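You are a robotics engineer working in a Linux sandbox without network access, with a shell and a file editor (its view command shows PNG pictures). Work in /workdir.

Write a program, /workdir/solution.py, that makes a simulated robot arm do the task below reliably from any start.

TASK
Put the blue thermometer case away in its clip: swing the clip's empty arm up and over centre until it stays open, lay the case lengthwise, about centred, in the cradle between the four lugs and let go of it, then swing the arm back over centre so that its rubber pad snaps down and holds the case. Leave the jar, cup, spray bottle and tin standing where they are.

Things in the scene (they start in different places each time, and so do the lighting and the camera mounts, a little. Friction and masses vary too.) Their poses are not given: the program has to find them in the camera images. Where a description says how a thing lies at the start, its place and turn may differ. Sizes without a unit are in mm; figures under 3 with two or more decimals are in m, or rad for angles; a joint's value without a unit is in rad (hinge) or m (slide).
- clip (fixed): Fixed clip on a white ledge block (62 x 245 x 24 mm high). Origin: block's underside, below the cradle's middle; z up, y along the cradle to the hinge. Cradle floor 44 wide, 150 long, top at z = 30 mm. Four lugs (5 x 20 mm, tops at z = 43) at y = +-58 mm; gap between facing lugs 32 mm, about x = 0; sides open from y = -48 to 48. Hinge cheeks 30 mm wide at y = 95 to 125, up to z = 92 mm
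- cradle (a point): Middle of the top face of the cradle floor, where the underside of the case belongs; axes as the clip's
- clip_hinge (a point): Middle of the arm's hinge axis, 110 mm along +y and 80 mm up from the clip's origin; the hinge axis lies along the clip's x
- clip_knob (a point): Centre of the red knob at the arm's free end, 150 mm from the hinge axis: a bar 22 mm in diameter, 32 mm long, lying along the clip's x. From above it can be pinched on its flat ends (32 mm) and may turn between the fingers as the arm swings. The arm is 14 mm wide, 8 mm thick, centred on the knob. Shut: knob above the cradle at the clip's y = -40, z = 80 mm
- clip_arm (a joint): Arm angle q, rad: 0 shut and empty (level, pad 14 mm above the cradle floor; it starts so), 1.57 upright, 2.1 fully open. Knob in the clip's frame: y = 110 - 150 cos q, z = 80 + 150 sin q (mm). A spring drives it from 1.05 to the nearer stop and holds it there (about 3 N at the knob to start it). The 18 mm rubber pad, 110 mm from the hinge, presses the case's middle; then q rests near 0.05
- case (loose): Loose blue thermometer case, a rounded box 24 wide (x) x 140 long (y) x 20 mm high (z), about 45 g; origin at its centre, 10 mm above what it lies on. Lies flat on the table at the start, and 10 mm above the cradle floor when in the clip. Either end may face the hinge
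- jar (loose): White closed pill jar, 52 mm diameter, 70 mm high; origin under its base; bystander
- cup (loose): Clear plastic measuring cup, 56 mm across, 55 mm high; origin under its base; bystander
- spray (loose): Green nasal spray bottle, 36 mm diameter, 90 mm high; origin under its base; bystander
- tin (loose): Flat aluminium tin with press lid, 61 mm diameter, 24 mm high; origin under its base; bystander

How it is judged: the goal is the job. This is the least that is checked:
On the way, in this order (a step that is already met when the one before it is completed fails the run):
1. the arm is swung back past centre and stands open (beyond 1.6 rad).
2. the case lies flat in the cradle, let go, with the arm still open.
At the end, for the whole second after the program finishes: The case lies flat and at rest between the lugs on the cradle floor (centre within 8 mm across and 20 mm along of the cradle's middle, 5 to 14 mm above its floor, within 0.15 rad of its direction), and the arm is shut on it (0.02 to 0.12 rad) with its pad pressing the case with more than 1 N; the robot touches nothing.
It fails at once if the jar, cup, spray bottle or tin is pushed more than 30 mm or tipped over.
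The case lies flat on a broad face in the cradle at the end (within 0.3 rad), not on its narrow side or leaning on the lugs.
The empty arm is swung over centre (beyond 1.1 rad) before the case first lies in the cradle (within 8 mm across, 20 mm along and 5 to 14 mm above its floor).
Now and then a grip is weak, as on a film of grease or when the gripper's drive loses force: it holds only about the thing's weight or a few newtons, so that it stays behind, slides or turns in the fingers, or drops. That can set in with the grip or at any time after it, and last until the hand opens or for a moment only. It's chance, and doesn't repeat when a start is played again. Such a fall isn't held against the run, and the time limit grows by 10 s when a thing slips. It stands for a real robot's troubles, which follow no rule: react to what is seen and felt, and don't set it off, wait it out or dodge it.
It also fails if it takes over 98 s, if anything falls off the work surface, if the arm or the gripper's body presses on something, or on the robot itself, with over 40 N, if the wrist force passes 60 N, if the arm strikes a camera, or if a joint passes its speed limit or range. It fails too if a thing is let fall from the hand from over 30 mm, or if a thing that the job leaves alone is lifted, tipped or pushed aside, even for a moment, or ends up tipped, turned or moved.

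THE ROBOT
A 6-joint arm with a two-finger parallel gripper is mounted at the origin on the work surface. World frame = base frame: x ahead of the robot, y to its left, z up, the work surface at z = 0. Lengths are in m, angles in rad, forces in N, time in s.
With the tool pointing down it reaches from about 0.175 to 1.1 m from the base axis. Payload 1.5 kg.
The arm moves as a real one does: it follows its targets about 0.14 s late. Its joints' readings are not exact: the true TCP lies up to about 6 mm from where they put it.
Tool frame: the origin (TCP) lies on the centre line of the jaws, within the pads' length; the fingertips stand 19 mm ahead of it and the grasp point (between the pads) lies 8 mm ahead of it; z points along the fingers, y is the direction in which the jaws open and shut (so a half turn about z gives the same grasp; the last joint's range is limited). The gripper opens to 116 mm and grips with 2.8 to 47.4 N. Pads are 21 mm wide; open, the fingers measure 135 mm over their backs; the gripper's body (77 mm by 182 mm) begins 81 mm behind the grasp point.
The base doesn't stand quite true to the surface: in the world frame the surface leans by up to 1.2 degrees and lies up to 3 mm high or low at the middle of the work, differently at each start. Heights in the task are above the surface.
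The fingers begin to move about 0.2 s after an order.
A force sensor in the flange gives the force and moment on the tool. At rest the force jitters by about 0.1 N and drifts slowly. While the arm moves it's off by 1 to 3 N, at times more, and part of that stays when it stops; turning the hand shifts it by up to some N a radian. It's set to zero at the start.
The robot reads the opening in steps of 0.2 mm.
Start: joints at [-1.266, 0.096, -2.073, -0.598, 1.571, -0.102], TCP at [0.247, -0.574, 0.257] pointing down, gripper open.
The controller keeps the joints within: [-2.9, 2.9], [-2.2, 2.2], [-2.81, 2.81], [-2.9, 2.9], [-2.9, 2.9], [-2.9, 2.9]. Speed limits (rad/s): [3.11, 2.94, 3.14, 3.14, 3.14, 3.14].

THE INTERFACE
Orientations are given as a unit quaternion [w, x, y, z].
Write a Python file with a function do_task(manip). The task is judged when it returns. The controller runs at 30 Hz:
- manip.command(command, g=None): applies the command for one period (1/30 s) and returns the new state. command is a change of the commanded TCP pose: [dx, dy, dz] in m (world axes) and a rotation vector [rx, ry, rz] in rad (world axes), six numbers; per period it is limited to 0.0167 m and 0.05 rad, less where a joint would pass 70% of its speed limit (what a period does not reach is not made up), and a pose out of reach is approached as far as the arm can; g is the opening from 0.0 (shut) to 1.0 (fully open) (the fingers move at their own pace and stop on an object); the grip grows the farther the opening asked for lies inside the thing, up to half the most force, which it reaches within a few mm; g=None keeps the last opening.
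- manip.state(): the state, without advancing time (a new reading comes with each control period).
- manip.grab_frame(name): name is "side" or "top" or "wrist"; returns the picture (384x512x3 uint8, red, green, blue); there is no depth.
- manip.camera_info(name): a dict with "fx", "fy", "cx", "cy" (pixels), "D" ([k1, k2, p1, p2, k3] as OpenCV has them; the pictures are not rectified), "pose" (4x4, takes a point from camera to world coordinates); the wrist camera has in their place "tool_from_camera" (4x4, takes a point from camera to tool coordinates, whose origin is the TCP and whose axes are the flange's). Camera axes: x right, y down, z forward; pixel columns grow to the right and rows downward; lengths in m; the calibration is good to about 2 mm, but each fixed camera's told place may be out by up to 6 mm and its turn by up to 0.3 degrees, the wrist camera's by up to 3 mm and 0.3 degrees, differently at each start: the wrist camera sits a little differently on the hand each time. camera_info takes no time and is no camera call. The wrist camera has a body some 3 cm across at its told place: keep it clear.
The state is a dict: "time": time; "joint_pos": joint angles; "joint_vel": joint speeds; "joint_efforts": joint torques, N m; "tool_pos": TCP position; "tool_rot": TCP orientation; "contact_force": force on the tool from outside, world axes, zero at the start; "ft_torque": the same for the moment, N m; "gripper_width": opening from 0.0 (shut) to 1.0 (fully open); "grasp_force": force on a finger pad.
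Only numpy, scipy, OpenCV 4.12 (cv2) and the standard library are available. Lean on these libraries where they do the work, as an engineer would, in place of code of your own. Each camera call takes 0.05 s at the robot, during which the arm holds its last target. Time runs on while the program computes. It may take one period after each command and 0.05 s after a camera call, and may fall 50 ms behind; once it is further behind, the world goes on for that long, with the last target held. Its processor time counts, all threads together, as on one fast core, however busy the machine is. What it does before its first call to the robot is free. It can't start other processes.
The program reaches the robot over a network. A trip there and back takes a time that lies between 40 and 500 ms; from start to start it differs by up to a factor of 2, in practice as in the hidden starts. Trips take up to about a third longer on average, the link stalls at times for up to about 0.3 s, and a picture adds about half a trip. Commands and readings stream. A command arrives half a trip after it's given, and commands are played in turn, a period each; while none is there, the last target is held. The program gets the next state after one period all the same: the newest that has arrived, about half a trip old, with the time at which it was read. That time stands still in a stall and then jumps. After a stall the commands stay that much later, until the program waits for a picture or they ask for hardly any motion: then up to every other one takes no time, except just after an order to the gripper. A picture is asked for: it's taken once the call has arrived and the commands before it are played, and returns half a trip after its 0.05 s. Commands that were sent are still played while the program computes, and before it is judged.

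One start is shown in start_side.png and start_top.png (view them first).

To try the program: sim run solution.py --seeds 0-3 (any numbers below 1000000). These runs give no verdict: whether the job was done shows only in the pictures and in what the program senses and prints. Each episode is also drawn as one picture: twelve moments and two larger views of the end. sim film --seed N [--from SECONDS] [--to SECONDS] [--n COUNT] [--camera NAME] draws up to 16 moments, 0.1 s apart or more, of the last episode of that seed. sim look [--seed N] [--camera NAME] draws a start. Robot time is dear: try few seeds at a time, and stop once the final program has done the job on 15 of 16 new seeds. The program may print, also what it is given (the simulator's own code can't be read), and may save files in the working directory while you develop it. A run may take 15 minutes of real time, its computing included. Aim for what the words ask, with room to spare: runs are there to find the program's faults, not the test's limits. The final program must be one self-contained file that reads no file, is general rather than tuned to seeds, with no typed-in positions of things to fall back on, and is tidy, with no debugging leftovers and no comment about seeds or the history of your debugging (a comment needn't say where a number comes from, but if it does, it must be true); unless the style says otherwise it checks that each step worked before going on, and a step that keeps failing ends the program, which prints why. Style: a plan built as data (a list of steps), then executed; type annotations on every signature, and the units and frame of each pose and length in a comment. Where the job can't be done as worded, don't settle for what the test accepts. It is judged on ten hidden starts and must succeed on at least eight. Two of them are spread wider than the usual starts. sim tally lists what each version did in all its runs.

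View /workdir/start_side.png

View /workdir/start_top.png

```bash
cd /workdir; ls -la; sim --help; sim run --help; sim look --help; sim film --help; nproc; python3 -c "import cv2,scipy,numpy,sys;print(cv2.__version__,scipy.__version__,numpy.__version__,sys.version)"
```

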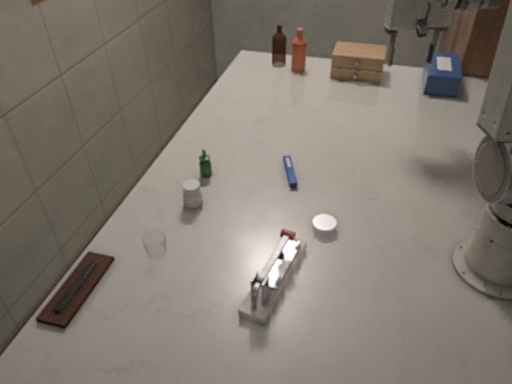

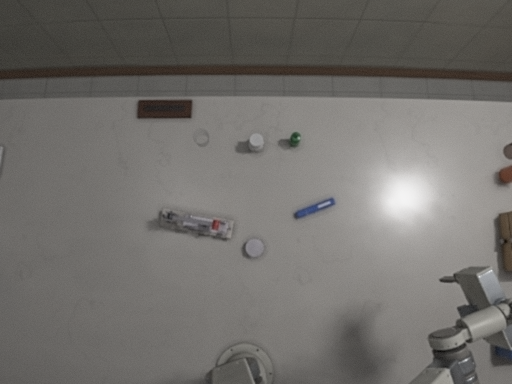

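```text
total 464
drwxr-xr-x  3 agent agent   4096 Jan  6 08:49 .
drwxr-xr-x 23 root  root    4096 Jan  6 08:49 ..
drwxr-xr-x  2 agent agent   4096 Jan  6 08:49 pics
-rw-r--r--  1 agent agent 226163 Jan  1  1970 start_side.png
-rw-r--r--  1 agent agent 231216 Jan  1  1970 start_top.png
usage: sim [-h] {run,look,film,tally} ...

positional arguments:
  {run,look,film,tally}

options:
  -h, --help            show this help message and exit
usage: sim run [-h] [--seeds SEEDS] [--film] program

positional arguments:
  program

options:
  -h, --help     show this help message and exit
  --seeds SEEDS
  --film
usage: sim look [-h] [--seed SEED] [--camera CAMERA]

options:
  -h, --help       show this help message and exit
  --seed SEED
  --camera CAMERA
usage: sim film [-h] [--seed SEED] [--from START] [--to STOP] [--n N]
                [--camera CAMERA]

options:
  -h, --help       show this help message and exit
  --seed SEED
  --from START
  --to STOP
  --n N
  --camera CAMERA
4
4.12.0 1.16.1 2.3.5 3.13.15 (main, Aug  5 2026, 12:25:43) [GCC 15.3.0]
```

```bash
cd /workdir; for s in 0 1 2 3 4 5 6 7; do sim look --seed $s; done; sim look --seed 0 --camera wrist; ls pics; sim tally
```

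```text
picture: /workdir/pics/look_1.png
picture: /workdir/pics/look_2.png
picture: /workdir/pics/look_3.png
picture: /workdir/pics/look_4.png
picture: /workdir/pics/look_5.png
picture: /workdir/pics/look_6.png
picture: /workdir/pics/look_7.png
picture: /workdir/pics/look_8.png
picture: /workdir/pics/look_9.png
look_1.png
look_2.png
look_3.png
look_4.png
look_5.png
look_6.png
look_7.png
look_8.png
look_9.png
no runs yet
```

```bash
cd /workdir; python3 -c "
import cv2,numpy as np
ims=[cv2.imread(f'pics/look_{i}.png') for i in range(1,10)]
print([i.shape for i in ims])
"
```

View /workdir/pics/look_1.png

View /workdir/pics/look_9.png

```text
[(384, 512, 3), (384, 512, 3), (384, 512, 3), (384, 512, 3), (384, 512, 3), (384, 512, 3), (384, 512, 3), (384, 512, 3), (384, 512, 3)]
```

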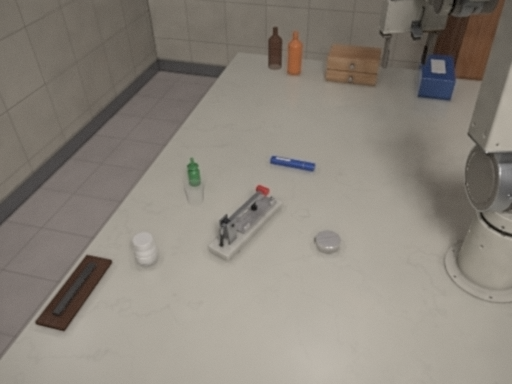

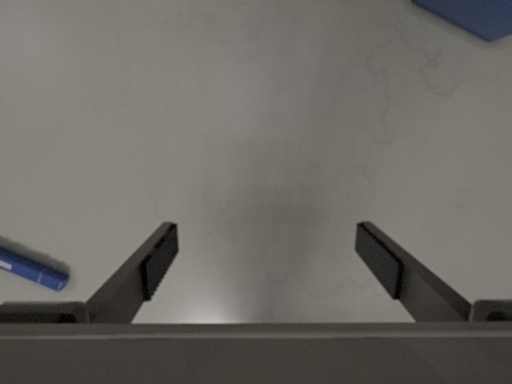

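```bash
cd /workdir; for s in 0 1 2 3 4 5 6 7 8 9 10 11; do sim look --seed $s --camera top; done; python3 -c "
import cv2,numpy as np
ims=[cv2.imread(f'pics/look_{i}.png') for i in range(10,22)]
cv2.imwrite('m.png',np.vstack([np.hstack(ims[i*3:i*3+3]) for i in range(4)]))
ims=[cv2.imread(f'pics/look_{i}.png') for i in range(1,10)]
cv2.imwrite('m2.png',np.vstack([np.hstack(ims[i*3:i*3+3]) for i in range(3)]))
"
```

View /workdir/m.png

View /workdir/m2.png

```text
picture: /workdir/pics/look_10.png
picture: /workdir/pics/look_11.png
picture: /workdir/pics/look_12.png
picture: /workdir/pics/look_13.png
picture: /workdir/pics/look_14.png
picture: /workdir/pics/look_15.png
picture: /workdir/pics/look_16.png
picture: /workdir/pics/look_17.png
picture: /workdir/pics/look_18.png
picture: /workdir/pics/look_19.png
picture: /workdir/pics/look_20.png
picture: /workdir/pics/look_21.png
```

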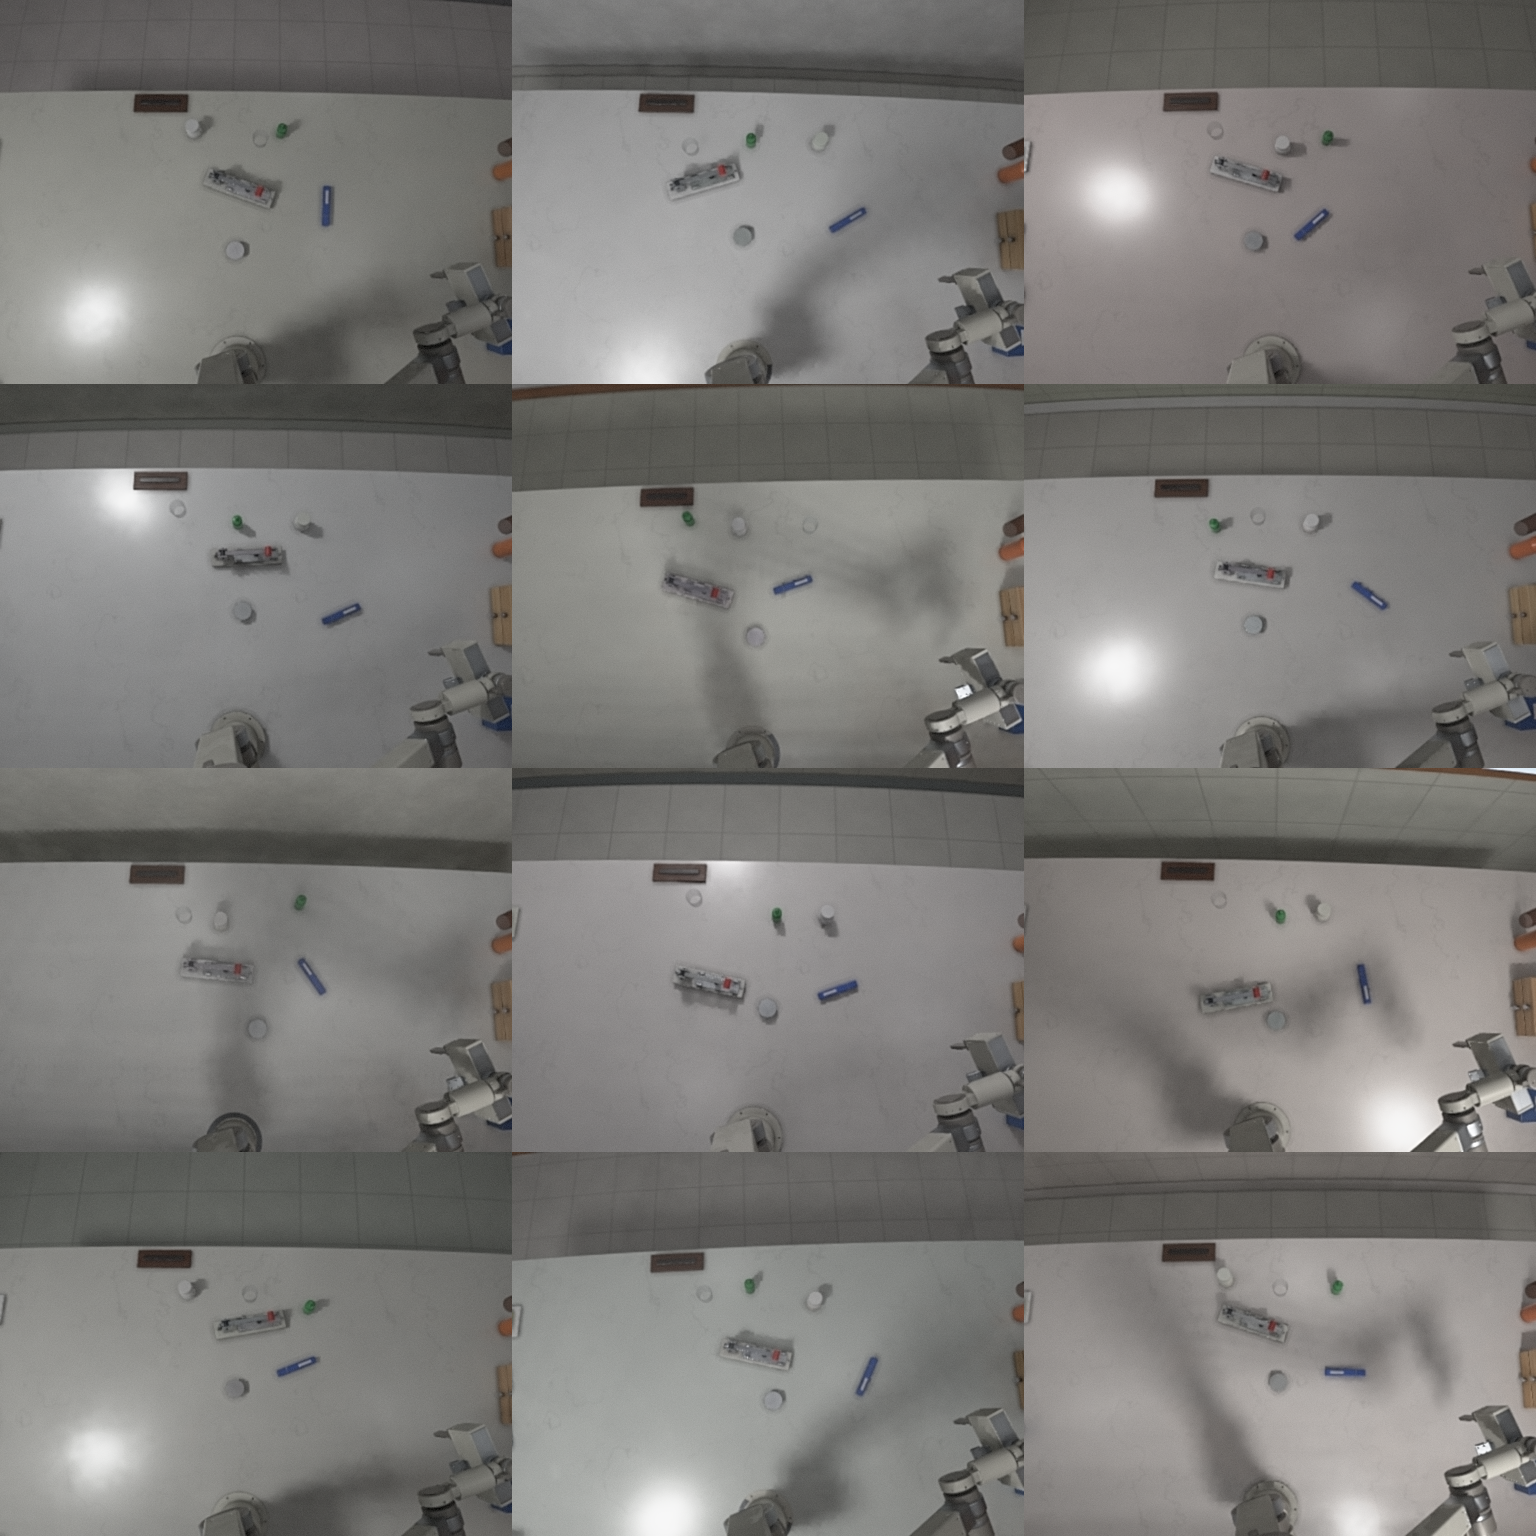

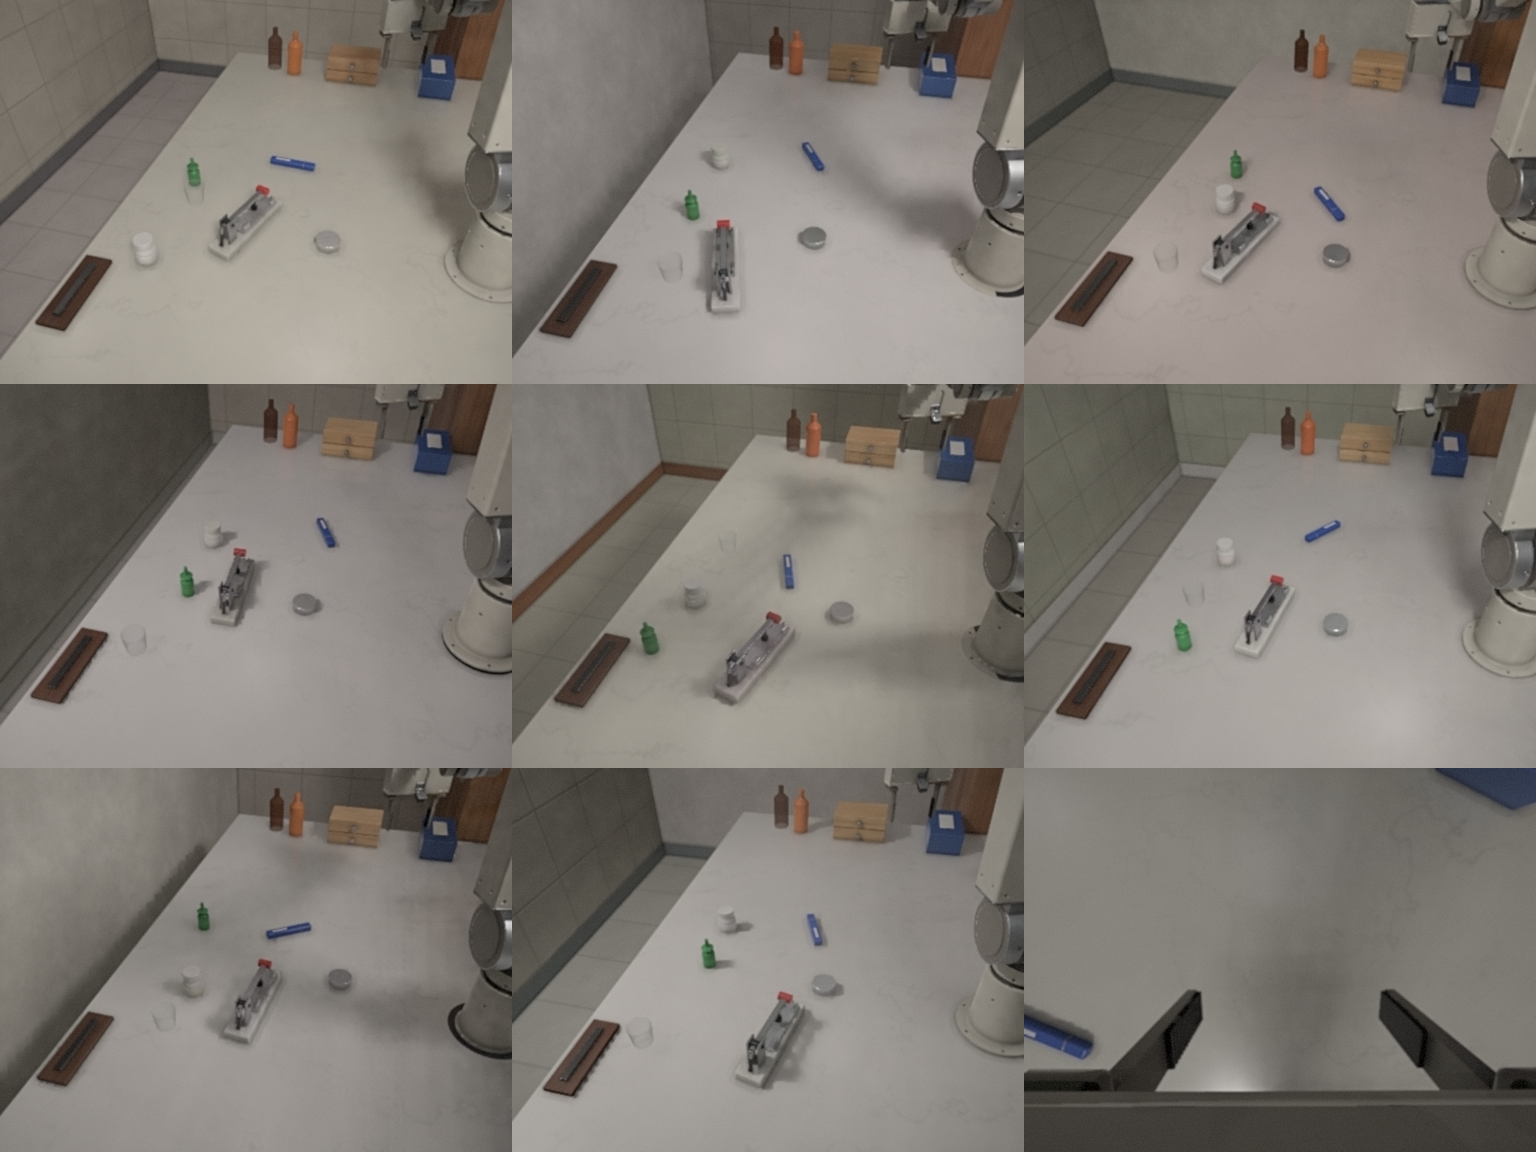

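```bash
cd /workdir; mkdir -p data; cat > probe.py <<'E'
import numpy as np, pickle, cv2
from scipy.spatial.transform import Rotation as R
def do_task(m):
    np.set_printoptions(precision=4,suppress=True)
    for n in ("side","top","wrist"): print(n,m.camera_info(n))
    s=m.state(); print(s)
    print(R.from_quat(s['tool_rot'],scalar_first=True).as_matrix())
    for i in range(30):
        s=m.command([0,0.005 if i<10 else 0,0,0,0,0],0.5); print(i,s['time'],s['tool_pos'],s['gripper_width'],s['contact_force'])
E
sim run probe.py --seeds 0
```

```text
seed 0: ran (2.37 s)
  peaks (forces smoothed over 0.04 s; joint_speed as a share of its limit): {'wrist_N': 1.04, 'joint_speed': 0.11}
  printed:
    side {'fx': 451.8555087803413, 'fy': 451.8555087803413, 'cx': 261.3081214822651, 'cy': 196.37039766084, 'D': array([0.0292, 0.    , 0.    , 0.    , 0.    ]), 'pose': array([[-0.9657, -0.1654,  0.2001,  0.3226],
           [-0.2596,  0.6318, -0.7304,  0.8097],
           [-0.0056, -0.7573, -0.6531,  0.8339],
           [ 0.    ,  0.    ,  0.    ,  1.    ]])}
    top {'fx': 353.68070980407396, 'fy': 353.68070980407396, 'cx': 250.49879701376537, 'cy': 194.23149112634408, 'D': array([-0.0799,  0.    ,  0.    ,  0.    ,  0.    ]), 'pose': array([[ 0.0109, -0.9846,  0.1746,  0.3502],
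           [-0.9999, -0.0089,  0.0122, -0.0515],
           [-0.0105, -0.1747, -0.9846,  1.2162],
           [ 0.    ,  0.    ,  0.    ,  1.    ]])}
    wrist {'fx': 290.73305638182103, 'fy': 290.73305638182103, 'cx': 255.13169773149738, 'cy': 192.83136995899835, 'D': array([-0.0056,  0.    ,  0.    ,  0.    ,  0.    ]), 'tool_from_camera': array([[ 0.0001, -0.9703, -0.2419,  0.0714],
           [ 1.    , -0.    ,  0.0005, -0.0064],
           [-0.0005, -0.2419,  0.9703, -0.1595],
           [ 0.    ,  0.    ,  0.    ,  1.    ]])}
    {'time': 0.0, 'joint_pos': array([-1.2665,  0.096 , -2.0738, -0.5975,  1.5708, -0.1025]), 'joint_vel': array([ 0.0009, -0.0005, -0.0017, -0.0012, -0.0019,  0.0001]), 'joint_efforts': array([ -0.1289, -20.295 ,  20.8125,  -2.3725,  -0.0028,   0.0024]), 'tool_pos': array([ 0.2471, -0.5736,  0.2567]), 'tool_rot': array([-0.0005,  0.8354, -0.5497, -0.0006]), 'contact_force': array([0., 0., 0.]), 'ft_torque': array([-0.0001, -0.0009,  0.0005]), 'grasp_force': 0.0, 'gripper_width': 0.9992932253059819}
    [[ 0.3957 -0.9184 -0.0005]
     [-0.9184 -0.3957  0.0015]
     [-0.0015 -0.0002 -1.    ]]
    0 0.0 [ 0.2471 -0.5736  0.2567] 0.9992932253059819 [0. 0. 0.]
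    1 0.0167 [ 0.2471 -0.5736  0.2567] 0.9992932253059819 [0.1333 0.0691 0.0075]
    2 0.0583 [ 0.2471 -0.5736  0.2567] 0.9992932253059819 [0.0675 0.0534 0.0454]
    3 0.0917 [ 0.2471 -0.5736  0.2567] 0.9992932253059819 [-0.1405 -0.0959  0.1703]
    4 0.1167 [ 0.2471 -0.5736  0.2567] 0.9992932253059819 [ 0.2084 -0.0502 -0.1442]
    5 0.15 [ 0.2471 -0.5735  0.2571] 0.9992932253059819 [ 0.1888 -0.3011 -0.3835]
    6 0.1833 [ 0.2469 -0.5728  0.2578] 0.9992932253059819 [-0.1962 -0.5703  0.372 ]
    7 0.225 [ 0.2467 -0.5699  0.2585] 0.9992932253059819 [-0.2232 -1.0447 -0.0405]
    8 0.25 [ 0.2465 -0.5671  0.2587] 0.9992932253059819 [ 0.0625 -1.0658  0.0032]
    9 0.2667 [ 0.2464 -0.5649  0.2587] 0.9963454576797105 [ 0.0489 -1.3237 -0.0322]
    10 0.2667 [ 0.2464 -0.5649  0.2587] 0.9963454576797105 [ 0.0489 -1.3237 -0.0322]
    11 0.35 [ 0.2461 -0.5512  0.258 ] 0.9300206860886056 [-0.0331  1.0938  0.5141]
    12 0.375 [ 0.2462 -0.5469  0.2579] 0.9049646612652992 [-0.7343  0.6119  1.0726]
    13 0.4083 [ 0.2463 -0.5414  0.2577] 0.8681175659369075 [-0.7708 -0.0005  0.3403]
    14 0.4583 [ 0.2464 -0.5341  0.2576] 0.8135838648508879 [-0.1373  0.2811  0.0847]
    15 0.4917 [ 0.2466 -0.5301  0.2576] 0.7752628857093604 [ 0.0336  1.0024 -0.1284]
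    16 0.5167 [ 0.2467 -0.5279  0.2577] 0.7472590932597829 [ 0.0938  0.6865 -0.485 ]
    17 0.55 [ 0.2468 -0.5258  0.2579] 0.7104119979313912 [-0.2388  0.5214 -0.6279]
    18 0.5917 [ 0.2471 -0.5244  0.2581] 0.6632477159110499 [-0.544   0.7156 -0.576 ]
    19 0.6083 [ 0.2471 -0.5242  0.2581] 0.6440872263402861 [-0.0652  0.3751  0.0137]
    20 0.6583 [ 0.2473 -0.5241  0.2582] 0.5880796414411308 [-0.0634 -0.3233 -0.1147]
    21 0.675 [ 0.2473 -0.5241  0.2583] 0.5689191518703672 [-0.1082  0.0285 -0.1501]
    22 0.7083 [ 0.2473 -0.5241  0.2583] 0.5350198241682469 [-0.2049 -0.3501 -0.1697]
    23 0.7167 [ 0.2474 -0.5242  0.2583] 0.5291242889157043 [-0.0468 -0.0765 -0.1852]
    24 0.7917 [ 0.2474 -0.5242  0.2583] 0.5055421479055335 [ 0.0391 -0.0107 -0.2954]
    25 0.825 [ 0.2474 -0.5242  0.2583] 0.5025943802792622 [-0.1586 -0.1692 -0.3041]
    26 0.8417 [ 0.2474 -0.5242  0.2583] 0.5025943802792622 [ 0.0381 -0.2098 -0.3821]
    27 0.8917 [ 0.2474 -0.5242  0.2583] 0.5011204964661266 [ 0.105  -0.248  -0.0572]
    28 0.9167 [ 0.2474 -0.5242  0.2583] 0.5011204964661266 [ 0.0937  0.0425 -0.1361]
    29 0.9583 [ 0.2474 -0.5242  0.2583] 0.49964661265299093 [-0.1702 -0.0865  0.1097]
seed 0 drawn, picture: /workdir/pics/film_1_0.png
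1 run
```

```bash
cd /workdir; cat > probe.py <<'E'
import numpy as np, pickle, cv2, glob
from scipy.spatial.transform import Rotation as R
def rot(s): return R.from_quat(s['tool_rot'],scalar_first=True)
def down(h): return R.from_euler('z',h)*R.from_euler('x',np.pi)
def back(ci,uv,z):
    K=np.array([[ci['fx'],0,ci['cx']],[0,ci['fy'],ci['cy']],[0,0,1]])
    n=cv2.undistortPoints(np.array(uv,float).reshape(-1,1,2),K,ci['D']).reshape(-1,2)
    d=np.c_[n,np.ones(len(n))]@ci['pose'][:3,:3].T; o=ci['pose'][:3,3]
    return o+d*((z-o[2])/d[:,2:])
def do_task(m):
    np.set_printoptions(precision=4,suppress=True)
    out={'info':{n:m.camera_info(n) for n in ("side","top","wrist")},'views':[]}
    out['top']=m.grab_frame('top'); out['side']=m.grab_frame('side')
    hsv=cv2.cvtColor(out['top'],cv2.COLOR_RGB2HSV)
    def find(mask,z):
        v,u=np.nonzero(mask); p=back(out['info']['top'],np.c_[u,v],z)
        p=p[(p[:,0]>.25)&(p[:,0]<.72)&(abs(p[:,1])<.5)]
        return np.median(p,0)
    k=find(((hsv[...,0]<6)|(hsv[...,0]>172))&(hsv[...,1]>130)&(hsv[...,2]>90),.085)
    c=find((abs(hsv[...,0].astype(int)-112)<12)&(hsv[...,1]>110),.02)
    print(k,c)
    s=m.state(); P=s['tool_pos'].copy(); Q=rot(s)
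    def go(p,q):
        nonlocal P,Q
        d=np.array(p)-P; r=(q*Q.inv()).as_rotvec()
        n=int(max(np.linalg.norm(d)/.011,np.linalg.norm(r)/.04,12)*1.5)
        t=np.linspace(0,1,n+1); t=t*t*(3-2*t)
        for a in np.diff(t): m.command(np.r_[d*a,r*a],1.0)
        P=np.array(p);Q=q
        for i in range(12): m.command(np.zeros(6))
        im=m.grab_frame('wrist'); s0=m.state(); s=m.command(np.zeros(6))
        print(s0['time'],s['time'],s['tool_pos']-P,(rot(s)*Q.inv()).as_rotvec(),s['contact_force'],s['joint_pos'])
        out['views'].append((im,s))
    go([c[0],c[1],.14],down(-np.pi/2))
    go([k[0],k[1]-.05,.15],down(-np.pi/2))
    go([k[0],k[1]+.05,.15],down(-np.pi/2))
    go([k[0],k[1]+.12,.15],down(-np.pi/2))
    go([k[0],k[1]+.05,.15],down(0))
    go([k[0],k[1]+.02,.15],down(np.pi/2))
    pickle.dump(out,open(f'data/p{len(glob.glob("data/p*.pkl"))}_{int(k[0]*1e4)}.pkl','wb'))
E
sim run probe.py --seeds 0-2; ls data; python3 -c "
import pickle,glob,cv2,numpy as np
for i,f in enumerate(sorted(glob.glob('data/p*.pkl'))):
    d=pickle.load(open(f,'rb')); ims=[v[0][...,::-1] for v in d['views']]
    cv2.imwrite(f'v{i}.png',np.vstack([np.hstack(ims[:3]),np.hstack(ims[3:])]))
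"
```

View /workdir/v0.png

View /workdir/v1.png

```text
seed 0: ran (13.27 s)
  peaks (forces smoothed over 0.04 s; joint_speed as a share of its limit): {'wrist_N': 1.12, 'joint_speed': 0.41}
  printed:
    [ 0.5601 -0.065   0.085 ] [ 0.4997 -0.2917  0.02  ]
    2.7417 2.775 [-0.0003 -0.0008  0.001 ] [-0.0015  0.0001 -0.0009] [ 2.0754 -1.0248 -0.5276] [-0.6401  0.2108 -2.2583 -0.8992  1.5695  0.9316]
    4.2 4.2417 [ 0.0002 -0.0005  0.0007] [-0.0018 -0.0002 -0.    ] [ 1.9058 -0.746   0.0125] [-0.3147  0.1783 -2.269  -0.8773  1.5691  1.2561]
    5.4583 5.4833 [ 0.0003 -0.0008  0.0011] [-0.0017  0.0003 -0.0005] [ 2.1677 -1.0247  0.0777] [-0.1418  0.157  -2.294  -0.8801  1.5691  1.4295]
    6.7 6.7333 [ 0.     -0.0002  0.0009] [-0.0017 -0.0007  0.0004] [ 2.1242 -0.8408  0.0592] [-0.0157  0.1614 -2.2897 -0.881   1.5691  1.5547]
    9.2833 9.3083 [ 0.0004 -0.0003  0.0007] [-0.0003 -0.0011  0.0002] [-5.9424 -2.6057  0.0665] [-0.1416  0.158  -2.2947 -0.883   1.5707 -0.1418]
    11.85 11.875 [-0.0005 -0.0003  0.0016] [ 0.0009 -0.0033  0.    ] [ -4.5867 -10.5798  -0.4022] [-0.1956  0.1573 -2.2939 -0.8835  1.5723 -1.7664]
seed 1: ran (14.16 s)
  peaks (forces smoothed over 0.04 s; joint_speed as a share of its limit): {'wrist_N': 0.95, 'joint_speed': 0.41}
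  printed:
    [0.6339 0.0876 0.085 ] [ 0.4719 -0.3154  0.02  ]
    2.6417 2.6667 [-0.0004 -0.0009  0.0009] [-0.0015  0.     -0.0013] [-1.5075 -0.4712  0.0641] [-0.7034  0.1919 -2.2832 -0.9052  1.5696  0.8687]
    5.0333 5.0667 [-0.     -0.0009  0.0008] [-0.0016 -0.     -0.0008] [-1.5967 -0.9731  0.1884] [-0.0424  0.2862 -2.1241 -0.8396  1.5692  1.5292]
    6.2833 6.3083 [ 0.     -0.0003  0.0007] [-0.0016  0.0003  0.0003] [-1.3736 -0.7704  0.3055] [ 0.1153  0.3092 -2.0915 -0.8294  1.5692  1.6858]
    7.5333 7.5667 [ 0.     -0.0003  0.0007] [-0.0017  0.0003  0.0003] [-1.7181 -0.841   0.0387] [ 0.2207  0.3394 -2.0477 -0.8156  1.5692  1.7912]
    10.1333 10.1667 [ 0.0003 -0.0003  0.0008] [-0.0005 -0.001   0.0002] [1.5164 4.4103 0.2957] [ 0.1149  0.3094 -2.0918 -0.8314  1.5702  0.1147]
    12.725 12.7583 [ 0.0001 -0.0004  0.0008] [ 0.0015 -0.      0.    ] [-3.283   7.5789  0.3284] [ 0.0674  0.2996 -2.1053 -0.8342  1.5723 -1.5034]
seed 2: stopped at 0.47 s: the program stopped with an error, or used up its computing time (0.47 s)
  peaks (forces smoothed over 0.04 s; joint_speed as a share of its limit): {'wrist_N': 0.01, 'joint_speed': 0.0}
  printed:
    Traceback (most recent call last):
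      File "/workdir/probe.py", line 19, in do_task
        k=find(((hsv[...,0]<6)|(hsv[...,0]>172))&(hsv[...,1]>130)&(hsv[...,2]>90),.085)
      File "/workdir/probe.py", line 16, in find
        v,u=np.nonzero(mask); p=back(out['info']['top'],np.c_[u,v],z)
                                ~~~~^^^^^^^^^^^^^^^^^^^^^^^^^^^^^^^^^
      File "/workdir/probe.py", line 7, in back
        n=cv2.undistortPoints(np.array(uv,float).reshape(-1,1,2),K,ci['D']).reshape(-1,2)
          ~~~~~~~~~~~~~~~~~~~^^^^^^^^^^^^^^^^^^^^^^^^^^^^^^^^^^^^^^^^^^^^^^
    cv2.error: OpenCV(4.12.0) /io/opencv/modules/calib3d/src/undistort.dispatch.cpp:347: error: (-215:Assertion failed) CV_IS_MAT(_src) && CV_IS_MAT(_dst) && (_src->rows == 1 || _src->cols == 1) && (_dst->rows == 1 || _dst->cols == 1) && _src->cols + _src->rows - 1 == _dst->rows + _dst->cols - 1 && (CV_MAT_TYPE(_src->type) == CV_32FC2 || CV_MAT_TYPE(_src->type) == CV_64FC2) && (CV_MAT_TYPE(_dst->type) == CV_32FC2 || CV_MAT_TYPE(_dst->type) == CV_64FC2) in function 'cvUndistortPointsInternal'
seed 0 drawn, picture: /workdir/pics/film_4_0.png
seed 1 drawn, picture: /workdir/pics/film_4_1.png
3 run
p0_5600.pkl
p1_6339.pkl
```

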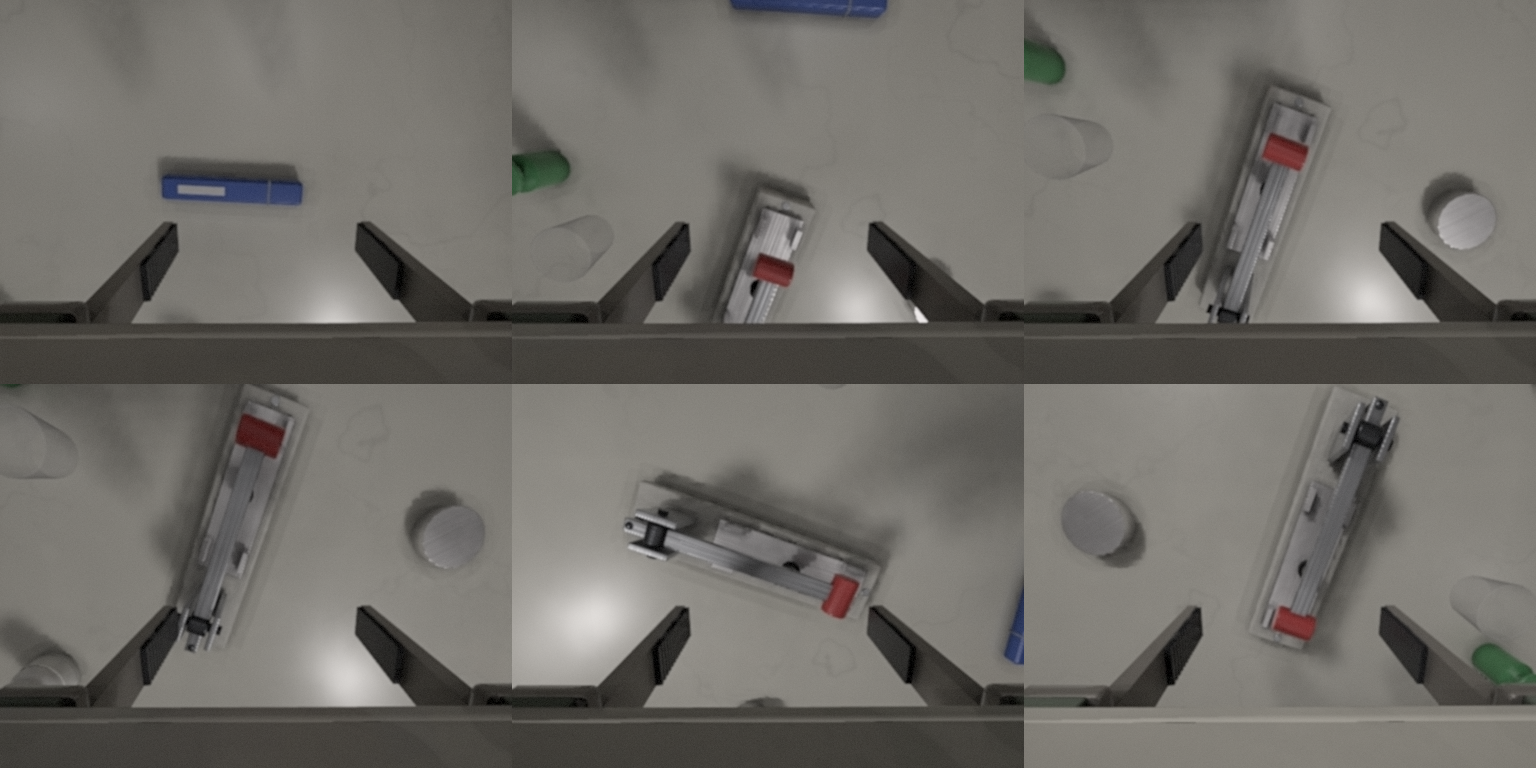

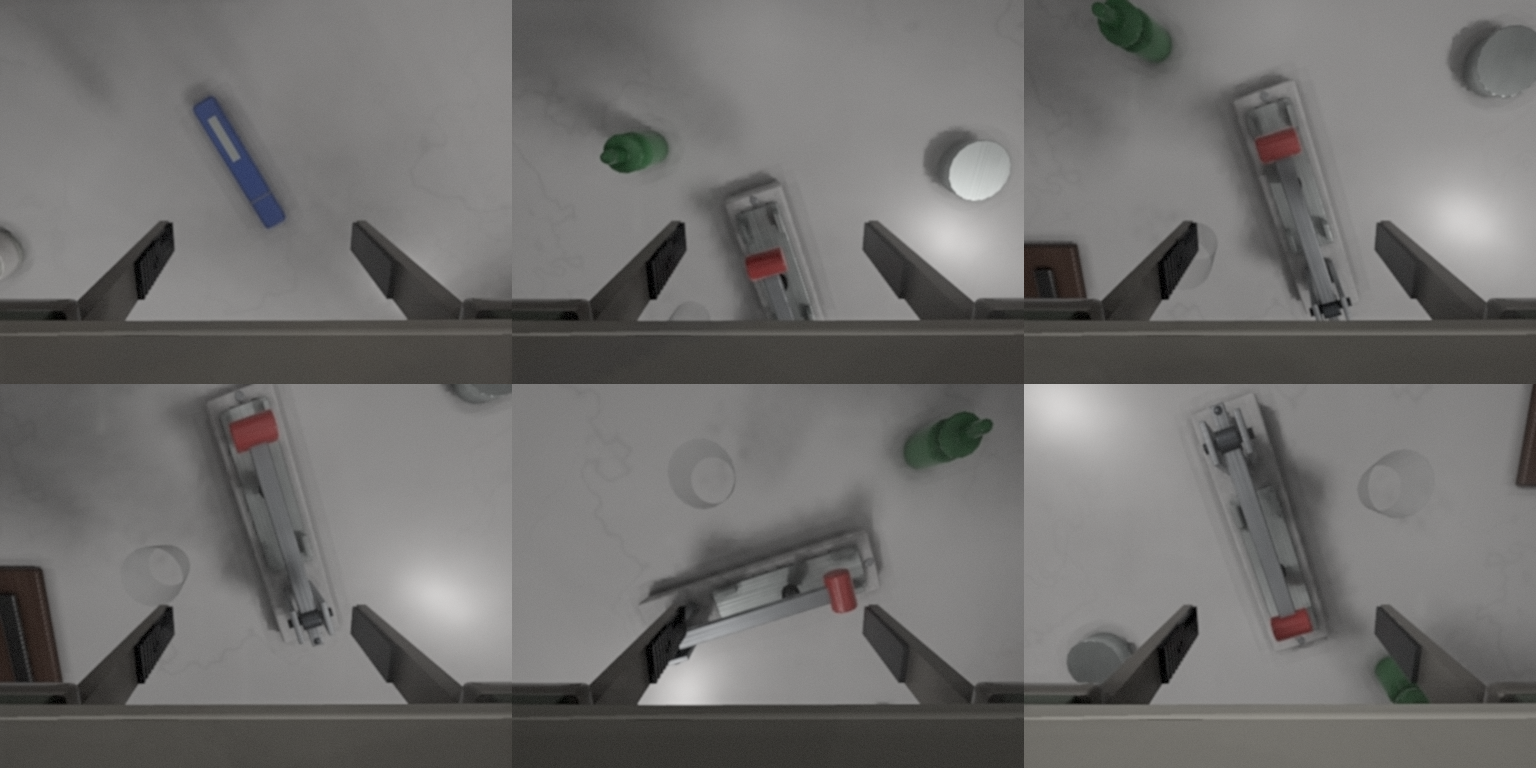

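```bash
cd /workdir; python3 -c "
import pickle,glob,cv2,numpy as np
rows=[]
for i,f in enumerate(sorted(glob.glob('data/p*.pkl'))):
    d=pickle.load(open(f,'rb')); ims=[v[0][...,::-1] for v in d['views']]
    print(d['info']['wrist'])
    z=lambda a:cv2.convertScaleAbs(cv2.resize(a,None,fx=3,fy=3,interpolation=cv2.INTER_CUBIC),alpha=1.5)
    rows.append(np.hstack([z(ims[3][:280,150:350]),z(ims[5][:280,150:400]),z(ims[0][100:380,80:200])]))
cv2.imwrite('z.png',np.vstack(rows))
"
```

View /workdir/z.png

```text
{'fx': 290.73305638182103, 'fy': 290.73305638182103, 'cx': 255.13169773149738, 'cy': 192.83136995899835, 'D': array([-0.00562506,  0.        ,  0.        ,  0.        ,  0.        ]), 'tool_from_camera': array([[ 8.61913945e-05, -9.70309700e-01, -2.41865828e-01,
         7.14450133e-02],
       [ 9.99999872e-01, -3.70027176e-05,  5.04806653e-04,
        -6.44341800e-03],
       [-4.98768485e-04, -2.41865841e-01,  9.70309572e-01,
        -1.59469945e-01],
       [ 0.00000000e+00,  0.00000000e+00,  0.00000000e+00,
         1.00000000e+00]])}
{'fx': 290.73305638182103, 'fy': 290.73305638182103, 'cx': 255.13169773149738, 'cy': 192.83136995899835, 'D': array([-0.00562506,  0.        ,  0.        ,  0.        ,  0.        ]), 'tool_from_camera': array([[ 8.61913945e-05, -9.70309700e-01, -2.41865828e-01,
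         7.14452554e-02],
       [ 9.99999872e-01, -3.70027176e-05,  5.04806653e-04,
        -6.44576052e-03],
       [-4.98768485e-04, -2.41865841e-01,  9.70309572e-01,
        -1.59469506e-01],
       [ 0.00000000e+00,  0.00000000e+00,  0.00000000e+00,
         1.00000000e+00]])}
```

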